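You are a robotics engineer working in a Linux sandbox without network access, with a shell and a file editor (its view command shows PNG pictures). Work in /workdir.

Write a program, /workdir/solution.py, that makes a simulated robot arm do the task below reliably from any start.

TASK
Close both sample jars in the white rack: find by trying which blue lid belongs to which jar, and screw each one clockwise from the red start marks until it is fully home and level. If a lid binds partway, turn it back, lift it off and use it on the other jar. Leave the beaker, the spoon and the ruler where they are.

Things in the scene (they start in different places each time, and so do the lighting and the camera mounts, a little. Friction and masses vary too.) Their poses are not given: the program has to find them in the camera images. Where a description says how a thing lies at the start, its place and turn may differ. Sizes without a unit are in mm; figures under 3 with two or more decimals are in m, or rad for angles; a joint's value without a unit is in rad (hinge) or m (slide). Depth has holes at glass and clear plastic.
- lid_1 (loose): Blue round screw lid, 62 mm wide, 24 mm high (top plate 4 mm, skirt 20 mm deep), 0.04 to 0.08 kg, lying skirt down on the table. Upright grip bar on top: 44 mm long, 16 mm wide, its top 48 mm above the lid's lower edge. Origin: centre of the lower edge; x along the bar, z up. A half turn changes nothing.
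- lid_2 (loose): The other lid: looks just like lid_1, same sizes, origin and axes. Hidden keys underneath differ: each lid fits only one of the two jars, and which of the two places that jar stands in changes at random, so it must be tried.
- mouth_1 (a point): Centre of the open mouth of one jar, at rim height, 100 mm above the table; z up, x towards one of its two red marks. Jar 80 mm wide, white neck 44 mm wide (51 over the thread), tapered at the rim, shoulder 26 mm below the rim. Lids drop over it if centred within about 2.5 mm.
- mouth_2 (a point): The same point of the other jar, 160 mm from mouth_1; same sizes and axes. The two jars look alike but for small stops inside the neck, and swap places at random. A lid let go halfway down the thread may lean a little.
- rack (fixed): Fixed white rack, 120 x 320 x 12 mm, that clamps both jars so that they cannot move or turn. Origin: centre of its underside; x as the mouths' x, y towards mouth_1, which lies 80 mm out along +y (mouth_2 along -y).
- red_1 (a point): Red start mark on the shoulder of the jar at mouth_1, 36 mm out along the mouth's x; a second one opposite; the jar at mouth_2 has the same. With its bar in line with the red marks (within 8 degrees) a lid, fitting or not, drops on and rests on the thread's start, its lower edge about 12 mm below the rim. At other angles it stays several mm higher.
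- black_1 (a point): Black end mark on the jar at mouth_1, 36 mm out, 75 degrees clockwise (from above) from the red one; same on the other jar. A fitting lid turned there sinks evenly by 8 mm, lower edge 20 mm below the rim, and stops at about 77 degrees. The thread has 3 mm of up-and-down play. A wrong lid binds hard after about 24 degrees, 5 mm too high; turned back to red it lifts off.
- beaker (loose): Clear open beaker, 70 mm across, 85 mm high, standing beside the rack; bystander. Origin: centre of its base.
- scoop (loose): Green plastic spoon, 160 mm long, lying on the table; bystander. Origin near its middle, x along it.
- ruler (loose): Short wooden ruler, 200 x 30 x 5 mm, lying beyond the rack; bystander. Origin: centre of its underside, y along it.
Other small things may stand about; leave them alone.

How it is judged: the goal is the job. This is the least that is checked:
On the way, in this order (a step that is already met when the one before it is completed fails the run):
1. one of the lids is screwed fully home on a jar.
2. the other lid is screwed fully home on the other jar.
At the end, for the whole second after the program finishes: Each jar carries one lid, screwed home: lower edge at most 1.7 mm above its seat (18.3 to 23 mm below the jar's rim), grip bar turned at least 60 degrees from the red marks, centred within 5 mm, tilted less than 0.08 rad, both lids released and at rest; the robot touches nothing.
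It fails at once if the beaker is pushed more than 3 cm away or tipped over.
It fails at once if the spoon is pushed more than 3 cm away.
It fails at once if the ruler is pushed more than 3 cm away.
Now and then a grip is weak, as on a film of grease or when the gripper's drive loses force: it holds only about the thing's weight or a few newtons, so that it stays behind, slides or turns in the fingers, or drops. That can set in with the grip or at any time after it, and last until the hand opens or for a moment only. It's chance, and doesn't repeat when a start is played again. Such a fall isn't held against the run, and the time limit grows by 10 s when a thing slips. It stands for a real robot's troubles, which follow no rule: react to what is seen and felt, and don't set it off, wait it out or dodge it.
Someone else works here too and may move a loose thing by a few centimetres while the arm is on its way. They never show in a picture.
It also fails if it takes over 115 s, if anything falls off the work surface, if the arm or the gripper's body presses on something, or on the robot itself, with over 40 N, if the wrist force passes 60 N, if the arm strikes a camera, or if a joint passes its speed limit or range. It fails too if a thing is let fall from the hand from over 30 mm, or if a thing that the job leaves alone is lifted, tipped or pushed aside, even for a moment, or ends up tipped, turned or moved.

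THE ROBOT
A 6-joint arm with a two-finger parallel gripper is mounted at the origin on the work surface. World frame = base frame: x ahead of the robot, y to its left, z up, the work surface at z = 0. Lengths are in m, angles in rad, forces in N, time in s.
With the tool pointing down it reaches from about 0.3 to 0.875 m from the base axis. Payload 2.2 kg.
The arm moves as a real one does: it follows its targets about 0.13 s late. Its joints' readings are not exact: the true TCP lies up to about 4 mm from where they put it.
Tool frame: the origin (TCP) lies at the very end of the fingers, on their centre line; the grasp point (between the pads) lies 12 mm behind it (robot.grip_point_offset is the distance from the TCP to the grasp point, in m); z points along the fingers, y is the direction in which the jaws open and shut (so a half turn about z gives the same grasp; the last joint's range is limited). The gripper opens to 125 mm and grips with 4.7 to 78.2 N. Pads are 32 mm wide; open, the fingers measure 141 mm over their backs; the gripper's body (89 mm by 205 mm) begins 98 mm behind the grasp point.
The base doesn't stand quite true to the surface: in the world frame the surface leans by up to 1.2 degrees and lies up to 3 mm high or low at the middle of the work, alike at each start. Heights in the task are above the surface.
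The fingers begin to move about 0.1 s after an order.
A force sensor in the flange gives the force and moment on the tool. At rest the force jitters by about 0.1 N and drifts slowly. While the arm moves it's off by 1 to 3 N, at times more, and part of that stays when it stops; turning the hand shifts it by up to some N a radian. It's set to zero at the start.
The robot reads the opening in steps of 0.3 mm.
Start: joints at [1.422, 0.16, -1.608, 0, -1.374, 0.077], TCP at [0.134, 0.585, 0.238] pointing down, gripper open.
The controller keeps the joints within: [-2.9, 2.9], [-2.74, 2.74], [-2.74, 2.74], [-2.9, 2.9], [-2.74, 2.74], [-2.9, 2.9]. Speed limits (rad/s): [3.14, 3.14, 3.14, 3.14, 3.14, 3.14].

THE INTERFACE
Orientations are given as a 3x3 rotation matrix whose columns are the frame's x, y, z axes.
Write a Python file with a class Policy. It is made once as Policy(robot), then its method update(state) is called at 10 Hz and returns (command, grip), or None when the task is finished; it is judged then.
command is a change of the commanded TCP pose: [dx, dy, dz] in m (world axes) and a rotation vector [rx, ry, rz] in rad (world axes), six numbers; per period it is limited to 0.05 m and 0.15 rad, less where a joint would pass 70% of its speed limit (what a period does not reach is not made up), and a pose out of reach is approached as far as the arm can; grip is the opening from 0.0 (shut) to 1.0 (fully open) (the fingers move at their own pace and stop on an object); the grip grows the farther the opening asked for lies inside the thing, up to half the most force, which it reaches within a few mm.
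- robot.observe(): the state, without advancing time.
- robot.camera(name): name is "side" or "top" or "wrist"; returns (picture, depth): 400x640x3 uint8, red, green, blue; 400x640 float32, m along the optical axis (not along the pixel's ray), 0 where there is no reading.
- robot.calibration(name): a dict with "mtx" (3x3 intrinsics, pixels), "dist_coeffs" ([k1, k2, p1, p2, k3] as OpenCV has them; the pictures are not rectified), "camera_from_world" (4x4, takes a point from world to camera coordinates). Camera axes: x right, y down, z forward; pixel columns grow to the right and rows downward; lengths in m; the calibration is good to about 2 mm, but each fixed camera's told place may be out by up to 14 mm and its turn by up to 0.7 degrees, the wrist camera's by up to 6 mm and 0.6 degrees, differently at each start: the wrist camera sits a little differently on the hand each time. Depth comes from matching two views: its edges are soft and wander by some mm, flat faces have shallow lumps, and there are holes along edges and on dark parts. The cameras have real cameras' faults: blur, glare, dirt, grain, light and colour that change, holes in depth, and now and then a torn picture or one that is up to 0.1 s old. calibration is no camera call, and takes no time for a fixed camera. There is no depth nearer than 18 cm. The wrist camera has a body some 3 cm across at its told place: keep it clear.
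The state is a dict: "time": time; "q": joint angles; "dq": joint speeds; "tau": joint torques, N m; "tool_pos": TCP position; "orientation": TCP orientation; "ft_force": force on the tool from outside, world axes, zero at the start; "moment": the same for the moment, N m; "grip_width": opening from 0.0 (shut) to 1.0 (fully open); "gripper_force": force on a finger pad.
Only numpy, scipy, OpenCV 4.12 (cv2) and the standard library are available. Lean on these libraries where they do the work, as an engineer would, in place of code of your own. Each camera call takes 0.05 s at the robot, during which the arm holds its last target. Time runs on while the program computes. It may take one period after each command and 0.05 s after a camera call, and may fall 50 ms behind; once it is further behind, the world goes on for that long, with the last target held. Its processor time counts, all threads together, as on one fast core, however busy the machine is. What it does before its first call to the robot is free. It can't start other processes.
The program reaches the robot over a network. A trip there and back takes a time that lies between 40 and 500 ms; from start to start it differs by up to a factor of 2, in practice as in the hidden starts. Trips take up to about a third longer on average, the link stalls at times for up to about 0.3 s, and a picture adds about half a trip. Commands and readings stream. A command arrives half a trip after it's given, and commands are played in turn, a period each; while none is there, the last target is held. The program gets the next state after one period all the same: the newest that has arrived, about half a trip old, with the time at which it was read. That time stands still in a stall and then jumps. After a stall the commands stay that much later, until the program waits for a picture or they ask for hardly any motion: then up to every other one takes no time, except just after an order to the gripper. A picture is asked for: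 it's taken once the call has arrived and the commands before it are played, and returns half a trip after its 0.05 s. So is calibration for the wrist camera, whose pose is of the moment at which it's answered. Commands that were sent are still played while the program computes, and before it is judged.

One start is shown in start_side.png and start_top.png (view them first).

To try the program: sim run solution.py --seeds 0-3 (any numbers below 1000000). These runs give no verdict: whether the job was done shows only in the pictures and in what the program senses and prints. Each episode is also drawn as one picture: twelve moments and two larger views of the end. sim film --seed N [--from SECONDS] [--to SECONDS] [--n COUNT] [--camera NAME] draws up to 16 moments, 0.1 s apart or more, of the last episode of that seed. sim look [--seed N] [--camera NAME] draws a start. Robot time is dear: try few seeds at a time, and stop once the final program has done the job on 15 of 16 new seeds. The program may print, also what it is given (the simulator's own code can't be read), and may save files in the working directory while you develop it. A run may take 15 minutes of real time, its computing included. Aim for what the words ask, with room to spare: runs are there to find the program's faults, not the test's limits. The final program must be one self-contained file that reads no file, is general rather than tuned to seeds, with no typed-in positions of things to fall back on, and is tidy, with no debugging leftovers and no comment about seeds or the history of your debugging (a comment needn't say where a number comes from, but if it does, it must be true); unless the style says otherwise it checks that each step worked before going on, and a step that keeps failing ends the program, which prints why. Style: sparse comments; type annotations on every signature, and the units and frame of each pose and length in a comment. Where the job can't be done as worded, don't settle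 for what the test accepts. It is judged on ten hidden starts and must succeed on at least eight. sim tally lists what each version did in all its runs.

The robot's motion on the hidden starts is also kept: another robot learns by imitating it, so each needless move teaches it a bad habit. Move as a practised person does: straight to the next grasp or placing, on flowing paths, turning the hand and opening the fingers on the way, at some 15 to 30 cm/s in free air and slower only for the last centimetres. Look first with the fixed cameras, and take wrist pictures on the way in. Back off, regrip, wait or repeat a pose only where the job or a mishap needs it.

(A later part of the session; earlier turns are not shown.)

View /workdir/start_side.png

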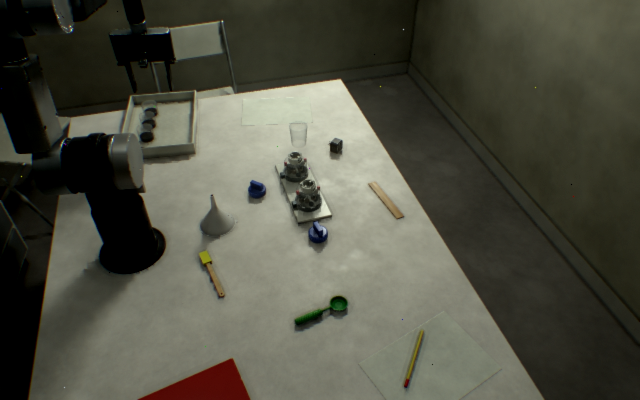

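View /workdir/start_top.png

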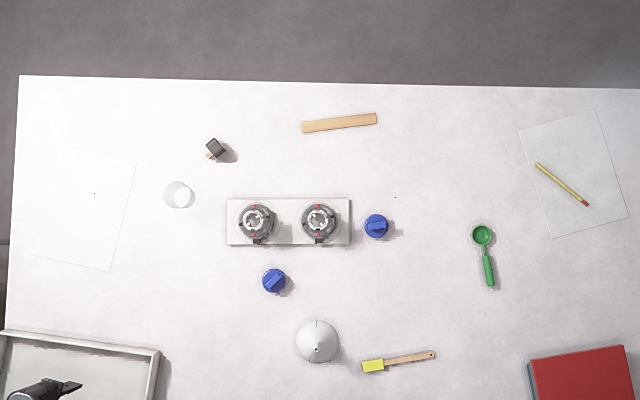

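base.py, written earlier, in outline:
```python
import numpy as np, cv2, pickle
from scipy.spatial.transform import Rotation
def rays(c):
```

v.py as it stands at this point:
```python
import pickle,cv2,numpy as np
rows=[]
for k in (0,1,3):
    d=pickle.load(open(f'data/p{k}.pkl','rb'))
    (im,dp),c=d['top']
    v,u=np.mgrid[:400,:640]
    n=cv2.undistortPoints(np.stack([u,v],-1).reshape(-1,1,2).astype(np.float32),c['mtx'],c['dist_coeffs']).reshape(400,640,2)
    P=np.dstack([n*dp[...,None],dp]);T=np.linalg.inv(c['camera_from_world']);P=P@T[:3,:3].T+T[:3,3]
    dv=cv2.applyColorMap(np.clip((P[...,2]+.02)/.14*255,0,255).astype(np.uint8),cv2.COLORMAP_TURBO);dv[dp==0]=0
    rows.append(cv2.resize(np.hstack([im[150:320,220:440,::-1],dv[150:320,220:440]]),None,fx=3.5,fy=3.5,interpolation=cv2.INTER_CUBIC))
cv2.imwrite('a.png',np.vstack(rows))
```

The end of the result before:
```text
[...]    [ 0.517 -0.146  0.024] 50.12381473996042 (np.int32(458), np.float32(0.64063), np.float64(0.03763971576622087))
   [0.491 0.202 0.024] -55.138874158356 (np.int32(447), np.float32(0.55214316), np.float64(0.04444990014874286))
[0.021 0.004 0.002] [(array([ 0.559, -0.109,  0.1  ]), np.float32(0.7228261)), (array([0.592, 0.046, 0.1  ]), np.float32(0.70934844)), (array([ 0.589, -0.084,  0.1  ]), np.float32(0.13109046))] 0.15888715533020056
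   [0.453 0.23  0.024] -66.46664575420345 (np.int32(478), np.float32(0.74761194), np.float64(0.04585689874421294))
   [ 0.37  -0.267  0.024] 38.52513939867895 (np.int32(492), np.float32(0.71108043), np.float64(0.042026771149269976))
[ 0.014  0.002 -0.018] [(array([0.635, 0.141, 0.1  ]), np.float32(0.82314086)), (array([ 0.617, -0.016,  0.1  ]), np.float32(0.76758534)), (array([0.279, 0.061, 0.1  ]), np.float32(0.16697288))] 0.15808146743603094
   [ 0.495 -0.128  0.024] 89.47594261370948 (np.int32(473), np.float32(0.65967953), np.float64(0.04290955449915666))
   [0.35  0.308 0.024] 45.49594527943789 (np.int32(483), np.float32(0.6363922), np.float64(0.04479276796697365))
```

```bash
cd /workdir; (sed '/^if __name__/,$d' base.py; cat <<'E'
import os
def Rz(y): 
    c,s=np.cos(y),np.sin(y);return np.array([[c,s,0],[s,-c,0],[0,0,-1.]])
class Policy:
    def __init__(s,r): s.r=r;s.g=None;s.grip=1.;s.pics=[]
    def update(s,st):
        s.st=st
        if s.g is None: s.p=st['tool_pos'].copy();s.R=st['orientation'].copy();s.g=s.run()
        return next(s.g,None)
    def cmd(s,p,R):
        d=np.r_[p-s.p,Rotation.from_matrix(R@s.R.T).as_rotvec()];s.p=p;s.R=R;return d,s.grip
    def move(s,p,y,v=.25):
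        p=np.array(p);p0=s.p;R0=s.R;rv=Rotation.from_matrix(Rz(y)@R0.T).as_rotvec()
        n=int(max(np.linalg.norm(p-p0)/v*15,np.linalg.norm(rv)*15,4))+1
        for i in range(1,n+1):
            t=i/n;t=t*t*(3-2*t);yield s.cmd(p0+t*(p-p0),Rotation.from_rotvec(rv*t).as_matrix()@R0)
    def wait(s,n):
        for i in range(n): yield s.cmd(s.p,s.R)
    def pic(s,name):
        yield from s.wait(3)
        im,dp=s.r.camera('wrist');st=s.r.observe();c=s.r.calibration('wrist');s.pics.append((name,im,dp,c,st));print(name,st['time'],st['tool_pos']-s.p,st['ft_force'],st['grip_width'],st['gripper_force'])
    def run(s):
        im,dp=s.r.camera('top');J,L,pl=top(im,dp,s.r.calibration('top'))
        J=sorted([j[0] for j in J[:2]],key=lambda p:-p[1]);L.sort(key=lambda l:-l[0][1])
        d=J[0]-J[1];ry=np.arctan2(-d[0],d[1]);ex=np.array([np.cos(ry),np.sin(ry),0])
        s.grip=.45
        for l in L[::-1]:
            yield from s.move([*l[0][:2],.2],l[1])
            yield from s.move([*l[0][:2],.11],l[1]);yield from s.pic('lid')
            if l is not L[0]: yield from s.move([*l[0][:2],.2],l[1])
        yield from s.move([*l[0][:2],.075],l[1]);yield from s.pic('lid2')
        im,dp,c=s.pics[-1][1:4]
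        T=np.linalg.inv(c['camera_from_world']);P=(rays(c)*dp[...,None])@T[:3,:3].T+T[:3,3]
        k=(dp>0)&(np.linalg.norm(P[...,:2]-l[0][:2],axis=-1)<.07)&(P[...,2]<.062);z0=np.percentile(P[k][:,2],25);k&=P[...,2]>z0+.038
        X=P[k][:,:2];ce=X.mean(0);e=np.linalg.eigh(np.cov(X.T))[1][:,1];y=np.arctan(e[1]/e[0]);y+=np.pi*round((l[1]-y)/np.pi);print(ce,y,l,z0)
        yield from s.move([*ce,z0+.029],y,.1)
        s.grip=.08;yield from s.wait(8);yield from s.pic('grasp')
        yield from s.move([*ce,.16],y);yield from s.pic('lift')
        for j in J:
            yield from s.move(j-ex*.06+[0,0,.05],ry);yield from s.pic('jar')
        yield from s.move(j-ex*.04+[0,0,.05],ry);yield from s.pic('jar')
        yield from s.move(j+[0,0,.05],ry);yield from s.pic('jar')
        pickle.dump(s.pics,open(f'/workdir/data/w{len([f for f in os.listdir("/workdir/data") if f[0]=="w"])}.pkl','wb'))
E
) > ex1.py; sim run ex1.py --seeds 0-1
cat > v.py <<'E'
import pickle,cv2,numpy as np,sys
from base import rays
ps=pickle.load(open(sys.argv[1],'rb'));rows=[]
for name,im,dp,c,st in ps:
    T=np.linalg.inv(c['camera_from_world']);P=(rays(c)*dp[...,None])@T[:3,:3].T+T[:3,3]
    dv=cv2.applyColorMap(np.clip((P[...,2]+.01)/.16*255,0,255).astype(np.uint8),cv2.COLORMAP_TURBO);dv[dp==0]=0
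    rows.append(np.hstack([im[:330,80:560,::-1],dv[:330,80:560]]))
if len(rows)%2: rows.append(rows[0]*0)
cv2.imwrite('a.png',np.vstack([np.hstack(rows[i:i+2]) for i in range(0,len(rows),2)]))
E
python3 v.py data/w0.pkl
```

View /workdir/a.png

```text
seed 0: ran (24.56 s, 0.06 s of it while the program computed)
  peaks (forces smoothed over 0.04 s; joint_speed as a share of its limit): {'wrist_N': 2.58, 'joint_speed': 0.48}
  printed:
    lid 6.7667 [ 0.00158487 -0.00011466  0.00077796] [0.23059061 0.38258578 0.04753671] 0.4510556621880998 0.0
    lid 11.4083 [0.00150471 0.00042743 0.0008592 ] [ 4.16128205 -8.83816401 -0.05660755] 0.4510556621880998 0.0
    lid2 12.7833 [9.02834695e-04 6.29935442e-05 1.57495462e-04] [ 4.8152246  -8.23100654  0.09351108] 0.4510556621880998 0.0
    [0.40815018 0.19670569] -0.3569112665556178 (array([0.41048182, 0.20031319, 0.024     ]), np.float64(-0.4375845548744747), np.int32(478), np.float32(0.6002023), np.float64(0.04234362451740654)) 0.001995629424284273
    grasp 15.1167 [0.00119277 0.00026366 0.00033874] [ 4.76995514 -8.41159045  1.61010731] 0.12629558541266794 39.062259793281555
    lift 16.8167 [ 0.00052541 -0.00019958 -0.00022465] [ 4.98947051 -7.98105712 -1.82106202] 0.12629558541266794 39.048850536346436
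    jar 18.3667 [ 4.21854953e-04 -5.61044904e-05 -2.39072543e-04] [ 4.57133182 -8.2187349  -1.02786394] 0.12629558541266794 39.04964804649353
    jar 20.2833 [0.00122332 0.00021586 0.00060922] [ 4.99584189 -7.01034711 -0.60057164] 0.12629558541266794 39.04985010623932
    jar 21.5833 [ 5.79854706e-04  3.03491583e-05 -9.50876744e-05] [ 4.65214536 -6.99105942 -1.22392467] 0.12629558541266794 39.04861092567444
    jar 23.0 [ 7.75108655e-04  4.36934472e-06 -2.08262526e-04] [ 4.51755147 -7.44895528 -0.32998708] 0.12629558541266794 39.048680663108826
seed 1: ran (26.07 s, 0.06 s of it while the program computed)
  peaks (forces smoothed over 0.04 s; joint_speed as a share of its limit): {'wrist_N': 2.52, 'joint_speed': 0.43}
  printed:
    lid 6.5333 [ 1.69573759e-03 -8.42653483e-06  8.67026014e-04] [-1.05538882 -0.36986249  0.3232597 ] 0.4510556621880998 0.0
    lid 11.3917 [0.00151462 0.00037194 0.00083095] [-5.84654358  4.16714232  0.50982771] 0.4510556621880998 0.0
    lid2 12.7083 [0.00096244 0.00013745 0.00025173] [-6.68442411  4.61010555  1.39390396] 0.4510556621880998 0.0
    [0.50613398 0.18925665] -1.3090827324139533 (array([0.49088816, 0.2020693 , 0.024     ]), np.float64(-0.9623548999061294), np.int32(447), np.float32(0.55214316), np.float64(0.04444990014874286)) 0.00242746477180128
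    grasp 15.125 [0.00092244 0.00014499 0.00023937] [-6.60500447  6.03436568  0.28879048] 0.12629558541266794 38.97191941738129
    lift 16.775 [ 3.12873841e-04 -6.17683319e-05 -2.88114382e-04] [-6.37232136  5.43430105 -0.82301847] 0.12629558541266794 38.96505653858185
    jar 19.95 [ 5.29160936e-04  8.46134822e-05 -2.24243506e-04] [-4.9889219  -0.23277273 -0.82127204] 0.12629558541266794 38.96535515785217
    jar 21.7833 [0.00078805 0.00027826 0.00024477] [-3.92402715  0.61069244 -0.60942977] 0.12629558541266794 38.96492779254913
    jar 23.1083 [ 6.37371846e-04  7.25179215e-05 -2.05431954e-05] [-4.4272336   0.43946239 -0.01036601] 0.12629558541266794 38.964325189590454
    jar 24.4583 [ 0.00046714  0.00013369 -0.00026213] [-4.99705477  0.10897777 -0.34298478] 0.12629558541266794 38.96508514881134
seed 0 drawn, picture: /workdir/pics/film_8_0.png
seed 1 drawn, picture: /workdir/pics/film_8_1.png
2 run
```

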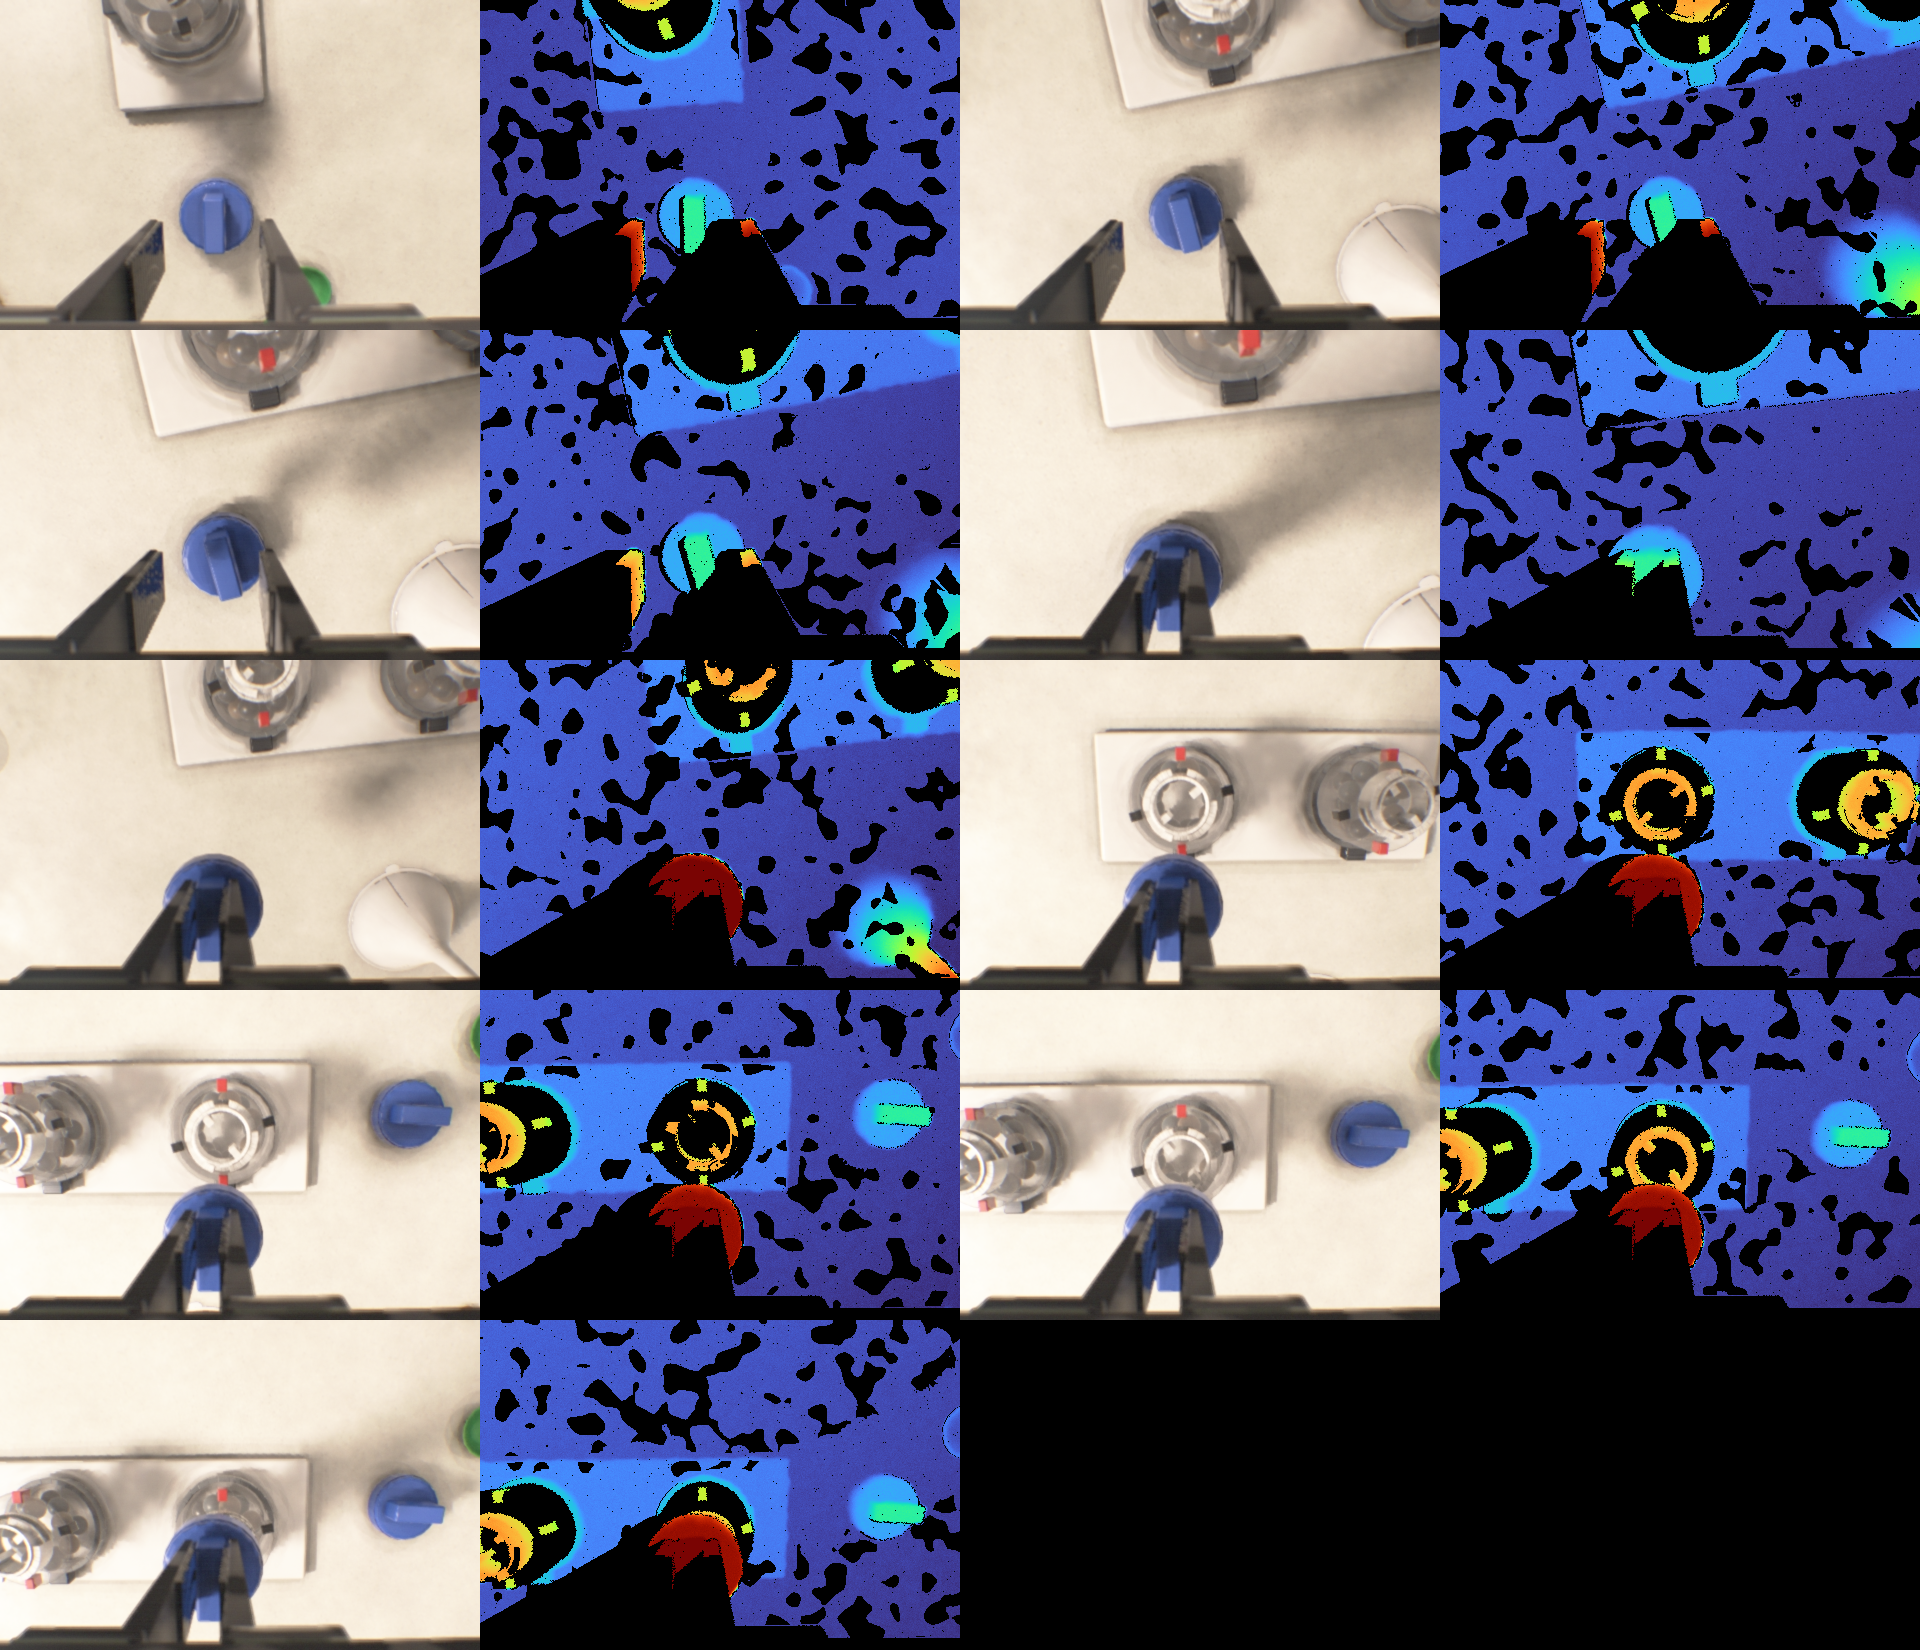

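```bash
cd /workdir; cat > v2.py <<'E'
import pickle,cv2,numpy as np,sys
from base import rays
rows=[]
for f,i in (('w0',5),('w1',6)):
    name,im,dp,c,st=pickle.load(open(f'data/{f}.pkl','rb'))[i]
    T=np.linalg.inv(c['camera_from_world']);P=(rays(c)*dp[...,None])@T[:3,:3].T+T[:3,3]
    dv=cv2.applyColorMap(np.clip((P[...,2]-.06)/.11*255,0,255).astype(np.uint8),cv2.COLORMAP_TURBO);dv[dp==0]=0
    rows.append(cv2.resize(np.hstack([im[70:310,210:390,::-1],dv[70:310,210:390]]),None,fx=4,fy=4,interpolation=cv2.INTER_CUBIC))
cv2.imwrite('a.png',np.vstack(rows))
E
python3 v2.py
```

View /workdir/a.png

View /workdir/pics/film_8_1.png

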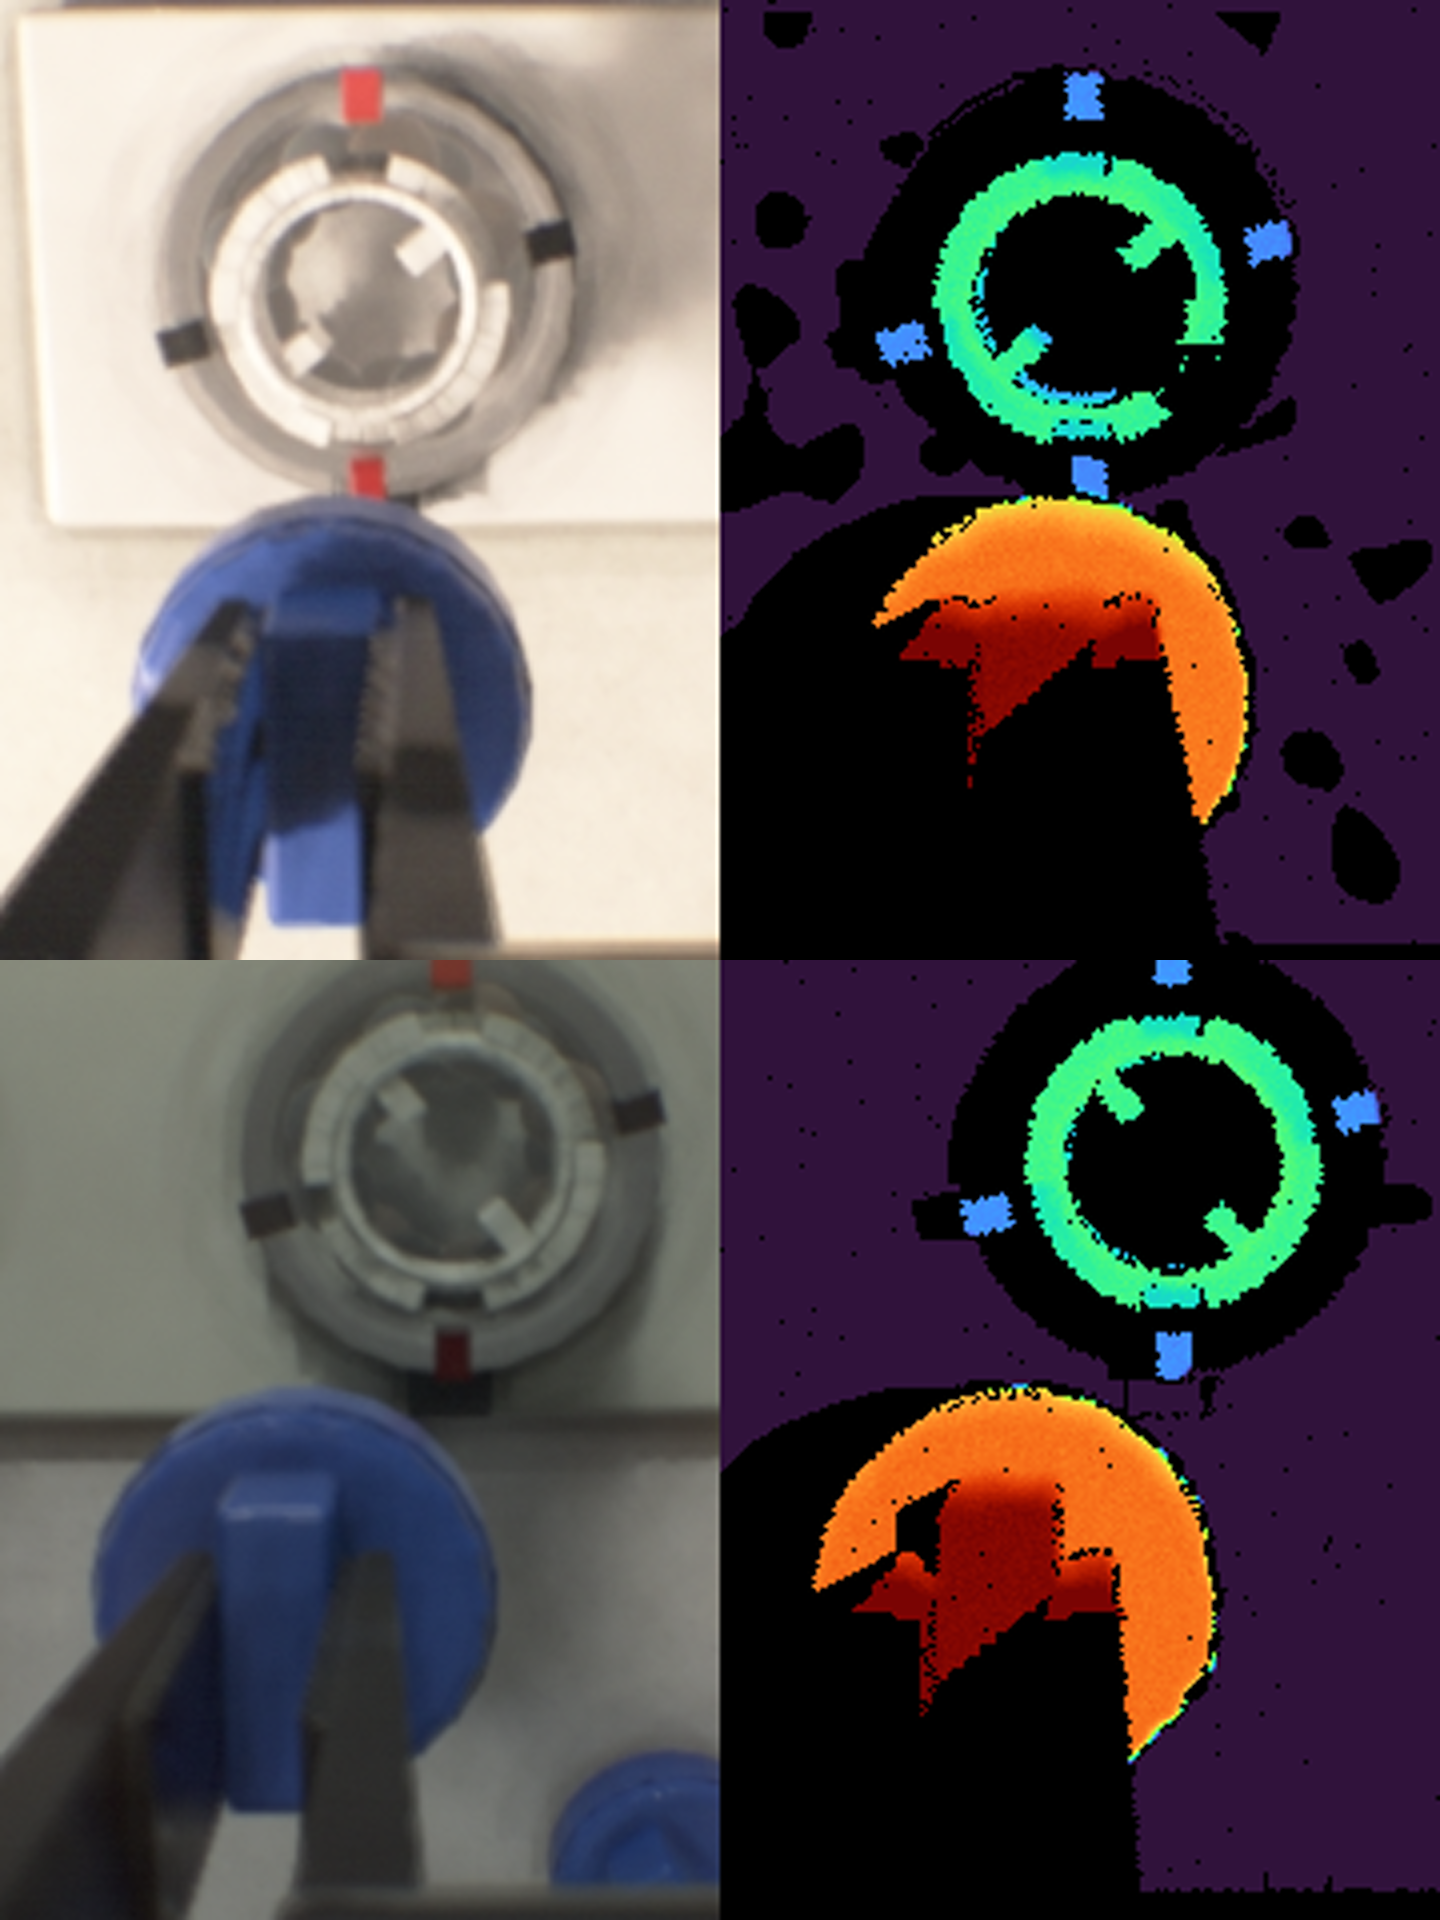

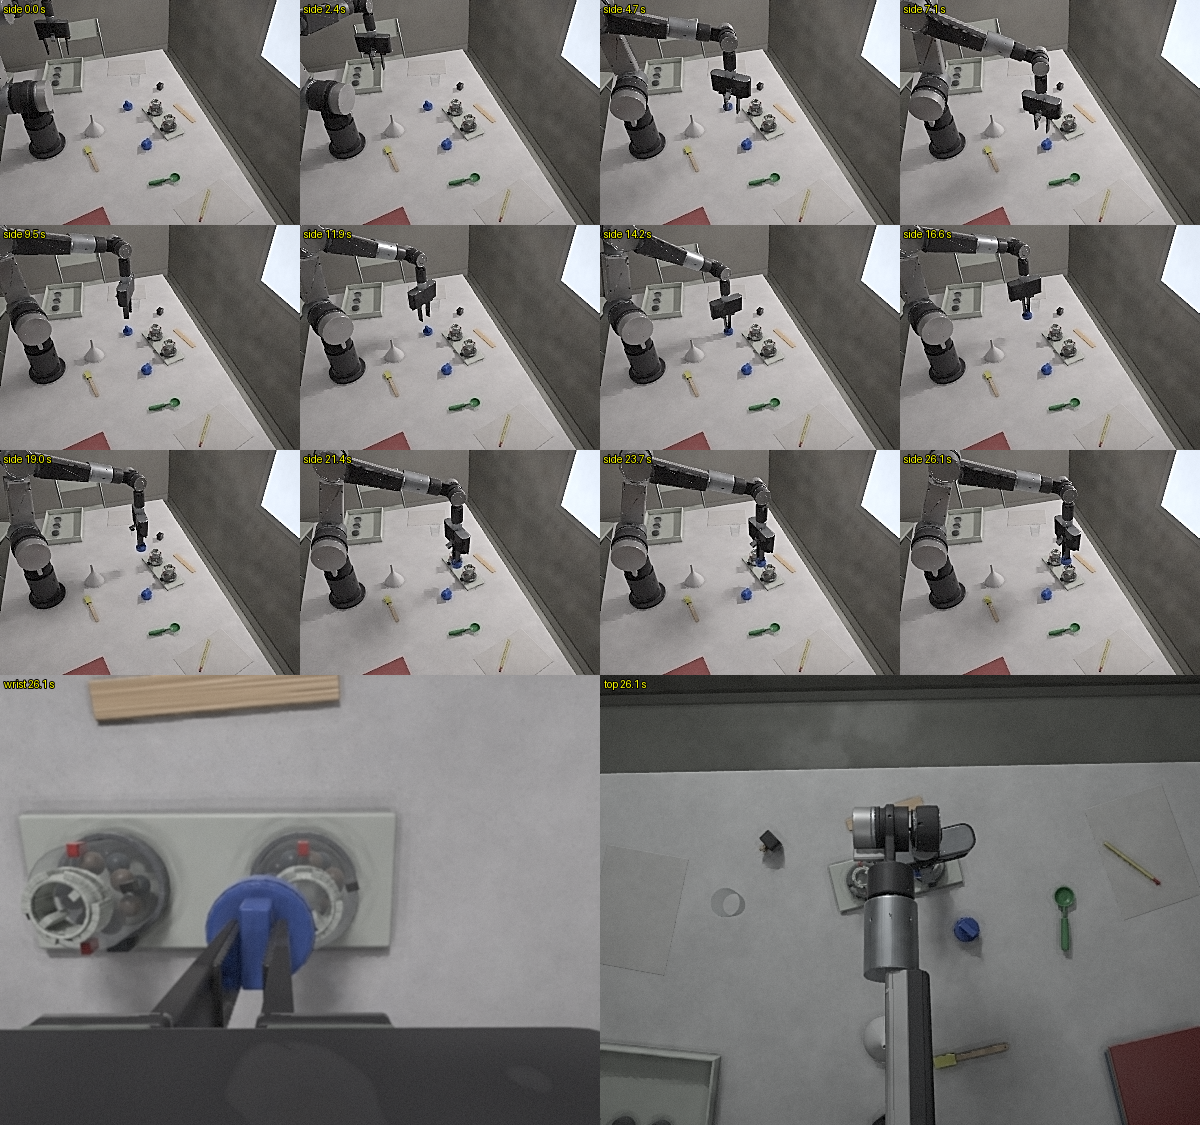

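```bash
cd /workdir; cat > v2.py <<'E'
import pickle,cv2,numpy as np,sys
from base import rays
rows=[]
for f,i in (('w0',1),('w1',1)):
    name,im,dp,c,st=pickle.load(open(f'data/{f}.pkl','rb'))[i]
    T=np.linalg.inv(c['camera_from_world']);P=(rays(c)*dp[...,None])@T[:3,:3].T+T[:3,3]
    P=(P-st['tool_pos'])@st['orientation']
    dv=cv2.applyColorMap(np.clip((P[...,2]+.04)/.06*255,0,255).astype(np.uint8),cv2.COLORMAP_TURBO);dv[dp==0]=0
    rows.append(cv2.resize(np.hstack([im[170:310,190:380,::-1],dv[170:310,190:380]]),None,fx=5,fy=5,interpolation=cv2.INTER_CUBIC))
    k=(dp>0)&(P[...,2]<.005)
    for s in (-1,1):
        Q=P[k&(P[...,1]*s>0)];print(np.percentile(Q,[1,50,99],axis=0).round(4))
for f in (0,2,3):
    d=pickle.load(open(f'data/p{f}.pkl','rb'));rows.append(cv2.resize(d['wrist'][0][0][190:300,110:490,::-1],None,fx=5,fy=5,interpolation=cv2.INTER_CUBIC)[:300])
cv2.imwrite('a.png',np.vstack(rows))
E
python3 v2.py
```

View /workdir/a.png

```text
[[-0.0198 -0.033  -0.0351]
 [ 0.0008 -0.0258 -0.0214]
 [ 0.0121 -0.0251  0.0021]]
[[ 0.0098  0.03   -0.0313]
 [ 0.012   0.0335 -0.0209]
 [ 0.0132  0.0387  0.0008]]
[[-0.0215 -0.0383 -0.0355]
 [ 0.0004 -0.0312 -0.0218]
 [ 0.0139 -0.0302  0.001 ]]
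[[ 0.0068  0.0246 -0.0315]
 [ 0.0127  0.0283 -0.0203]
 [ 0.0136  0.0341  0.0032]]
```

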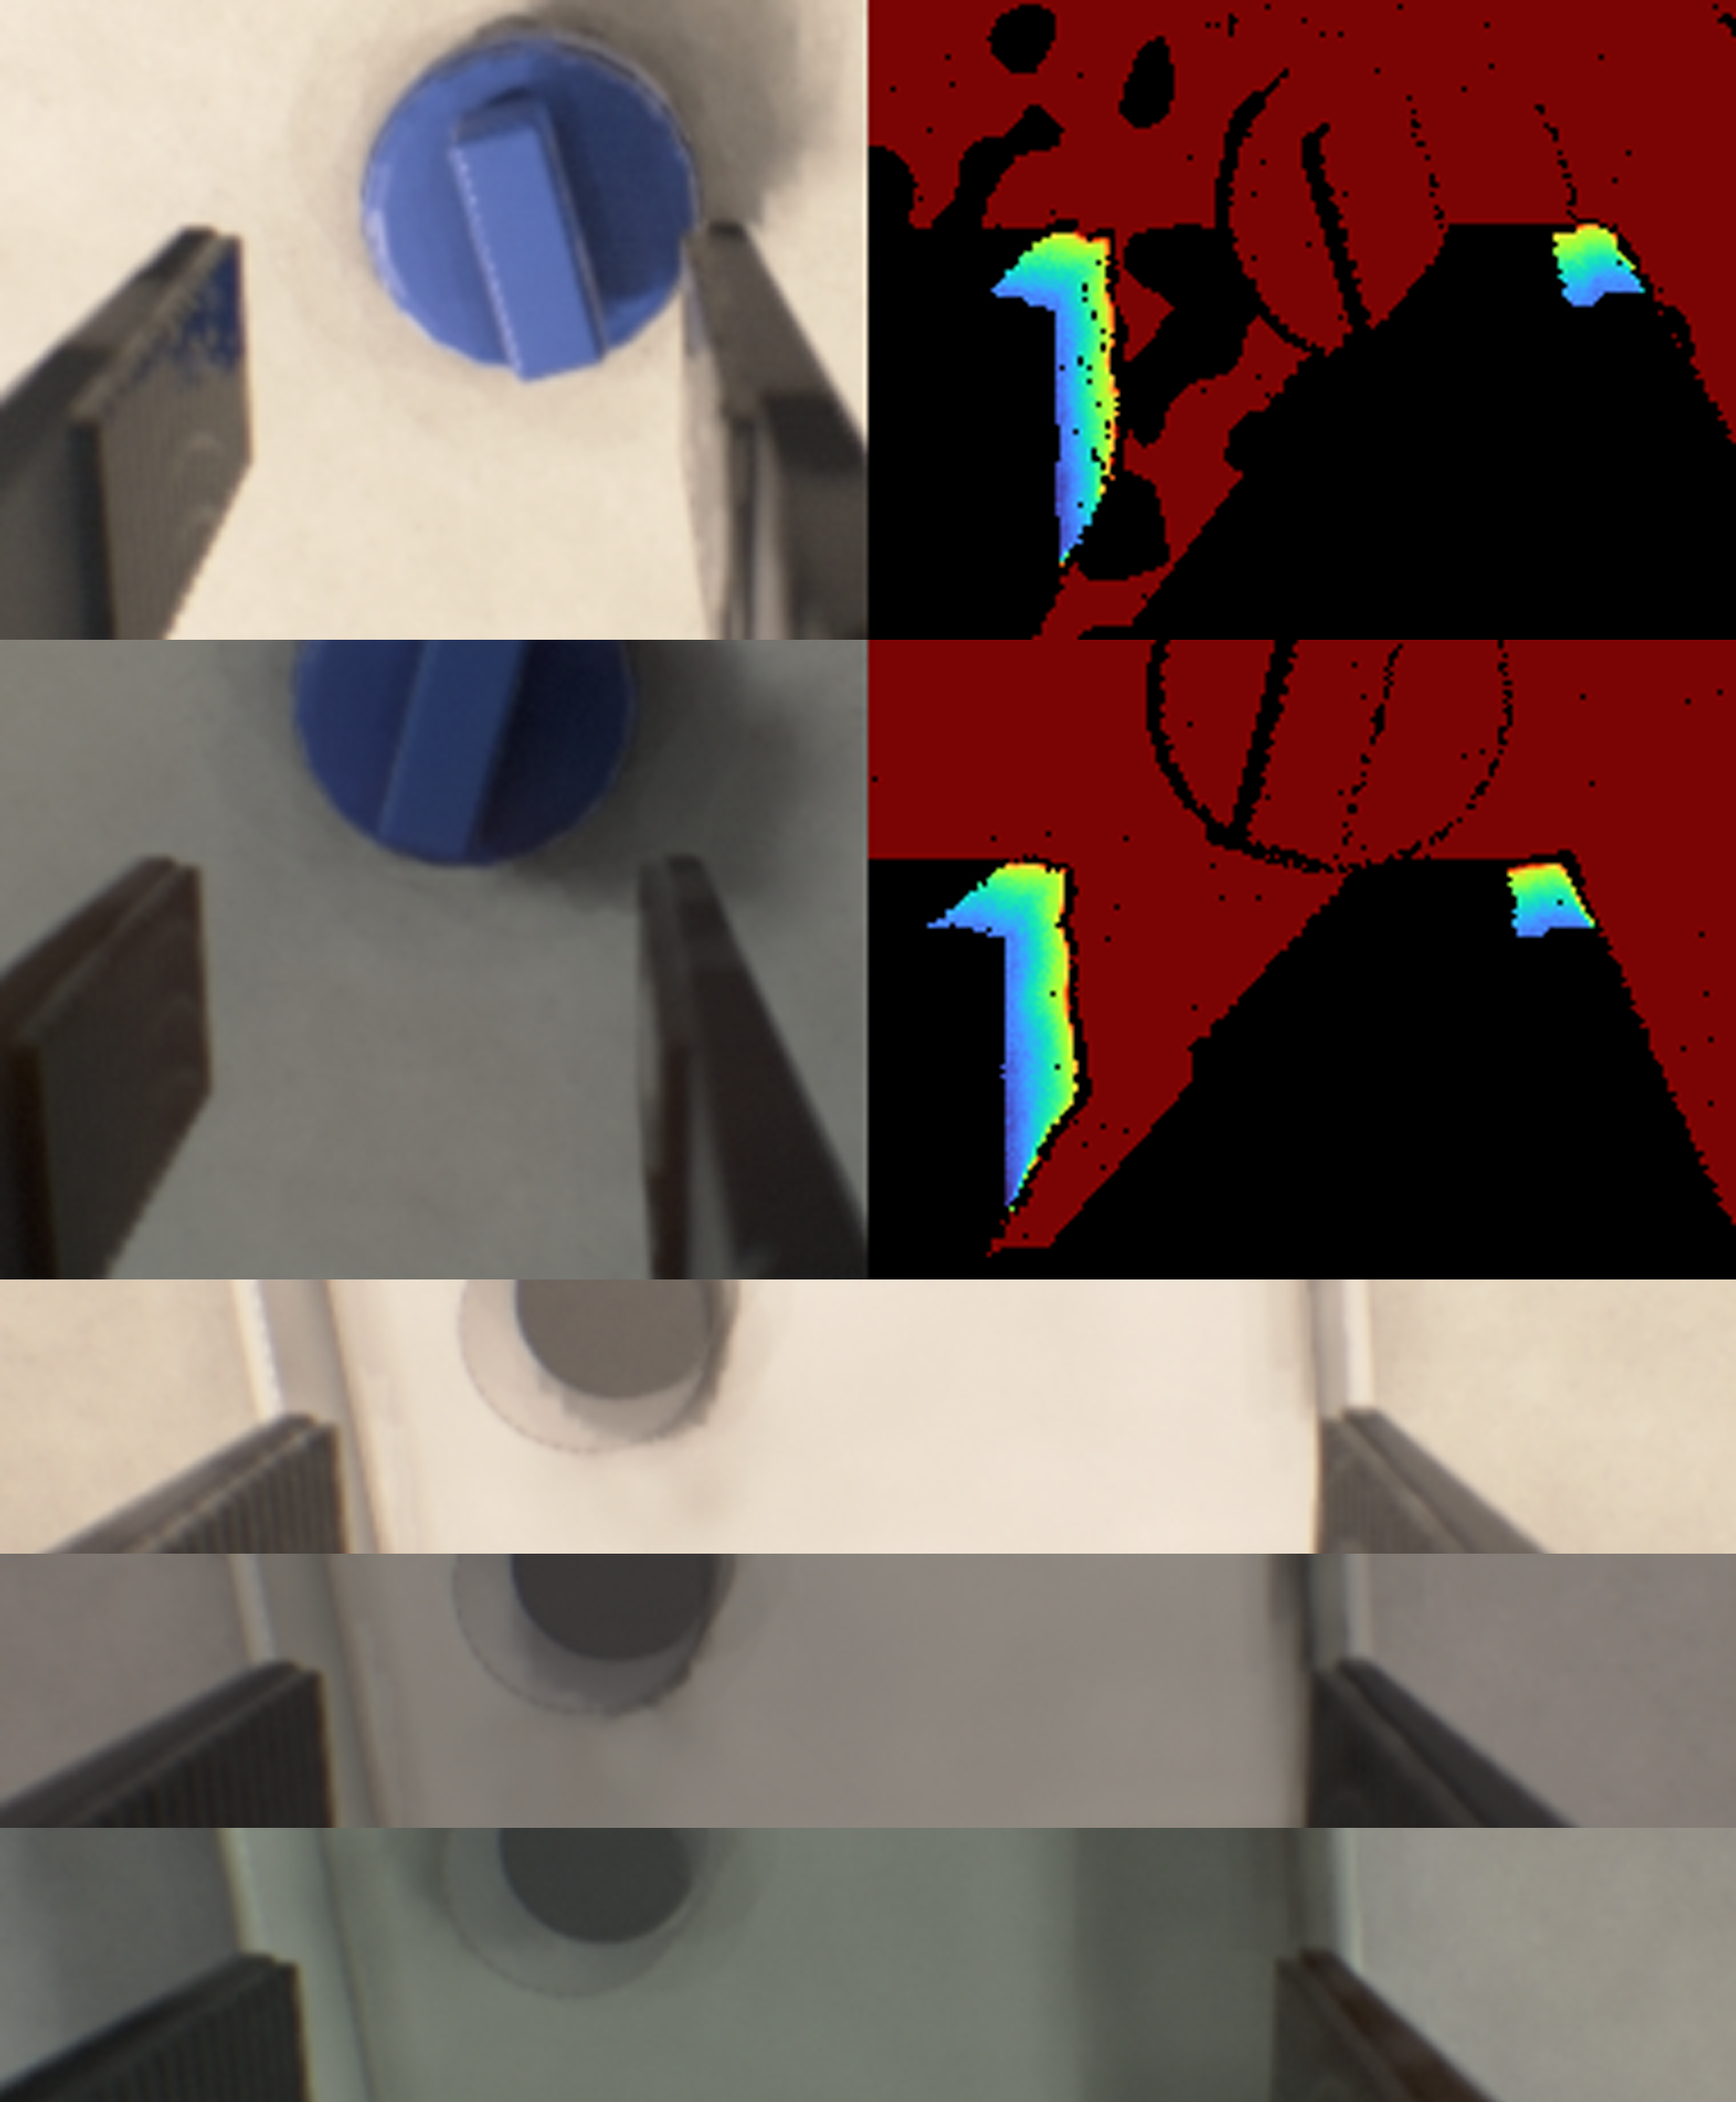

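```bash
cd /workdir; python3 - <<'E'
s=open('ex1.py').read()
i=s.index("    def run(s):")
s=s[:i]+'''    def run(s):
        yield from s.pic('start')
        im,dp=s.r.camera('top');ct=s.r.calibration('top');J,L,pl=top(im,dp,ct);tp=(im,dp,ct)
        J=sorted([j[0] for j in J[:2]],key=lambda p:-p[1]);L.sort(key=lambda l:-l[0][1])
        d=J[0]-J[1];ry=np.arctan2(-d[0],d[1]);s.grip=.45
        for dy,z,b in ((1.4,.05,.06),(0,.05,.06),(0,.12,.06),(-1.4,.05,.06)):
            y=ry+dy;ex=np.array([np.cos(y),np.sin(y),0])
            yield from s.move(J[0]-ex*b+[0,0,z],y);yield from s.pic('jar')
        pickle.dump((s.pics,tp),open(f'/workdir/data/c{int(ct["camera_from_world"][2,3]*1e5)}.pkl','wb'))
'''
open('ex2.py','w').write(s)
E
sim run ex2.py --seeds 0-5 | grep -v "^    "; ls data
cat > v3.py <<'E'
import pickle,cv2,numpy as np,glob
from base import rays
rows=[]
for f in sorted(glob.glob('data/c*.pkl')):
    name,im,dp,c,st=pickle.load(open(f,'rb'))[0][0]
    T=np.linalg.inv(c['camera_from_world']);P=(rays(c)*dp[...,None])@T[:3,:3].T+T[:3,3]
    P=(P-st['tool_pos'])@st['orientation']
    k=(dp>0)&(P[...,2]<.01)
    r=[]
    for s in (-1,1):
        Q=P[k&(P[...,1]*s>0)]*1000
        for a,b in ((0,1),(0,2),(1,2)):
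            I=np.zeros((250,300,3),np.uint8);o=np.array([0,s*62.5,-15])
            cv2.line(I,(150,0),(150,250),(0,90,0));cv2.line(I,(0,125),(300,125),(0,90,0))
            for q in Q-o: cv2.circle(I,(int(150+q[a]*5),int(125+q[b]*5)),0,(255,255,255))
            r.append(I)
    rows.append(np.hstack(r))
cv2.imwrite('a.png',np.vstack(rows))
E
python3 v3.py
```

View /workdir/a.png

```text
seed 0: ran (14.68 s, 0.07 s of it while the program computed)
  peaks (forces smoothed over 0.04 s; joint_speed as a share of its limit): {'wrist_N': 1.81, 'joint_speed': 0.35}
  printed:
seed 1: ran (15.18 s, 0.07 s of it while the program computed)
  peaks (forces smoothed over 0.04 s; joint_speed as a share of its limit): {'wrist_N': 2.24, 'joint_speed': 0.34}
  printed:
seed 2: ran (15.79 s, 0.07 s of it while the program computed)
  peaks (forces smoothed over 0.04 s; joint_speed as a share of its limit): {'wrist_N': 2.17, 'joint_speed': 0.33}; upsets: ['lid_1 was moved 19 mm at 4.1 s']
  printed:
seed 3: ran (15.17 s, 0.08 s of it while the program computed)
  peaks (forces smoothed over 0.04 s; joint_speed as a share of its limit): {'wrist_N': 1.87, 'joint_speed': 0.33}; upsets: ['lid_1 was moved 25 mm at 4.3 s']
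  printed:
seed 4: ran (14.69 s, 0.07 s of it while the program computed)
  peaks (forces smoothed over 0.04 s; joint_speed as a share of its limit): {'wrist_N': 3.33, 'joint_speed': 0.33}
  printed:
seed 5: ran (16.69 s, 0.07 s of it while the program computed)
  peaks (forces smoothed over 0.04 s; joint_speed as a share of its limit): {'wrist_N': 1.91, 'joint_speed': 0.33}
  printed:
seed 0 drawn, picture: /workdir/pics/film_14_0.png
seed 1 drawn, picture: /workdir/pics/film_14_1.png
seed 2 drawn, picture: /workdir/pics/film_14_2.png
seed 3 drawn, picture: /workdir/pics/film_14_3.png
seed 4 drawn, picture: /workdir/pics/film_14_4.png
seed 5 drawn, picture: /workdir/pics/film_14_5.png
6 run
c152234.pkl
c152887.pkl
c152985.pkl
c153532.pkl
c154928.pkl
c156149.pkl
p0.pkl
p1.pkl
p2.pkl
p3.pkl
p4.pkl
p5.pkl
w0.pkl
w1.pkl
```

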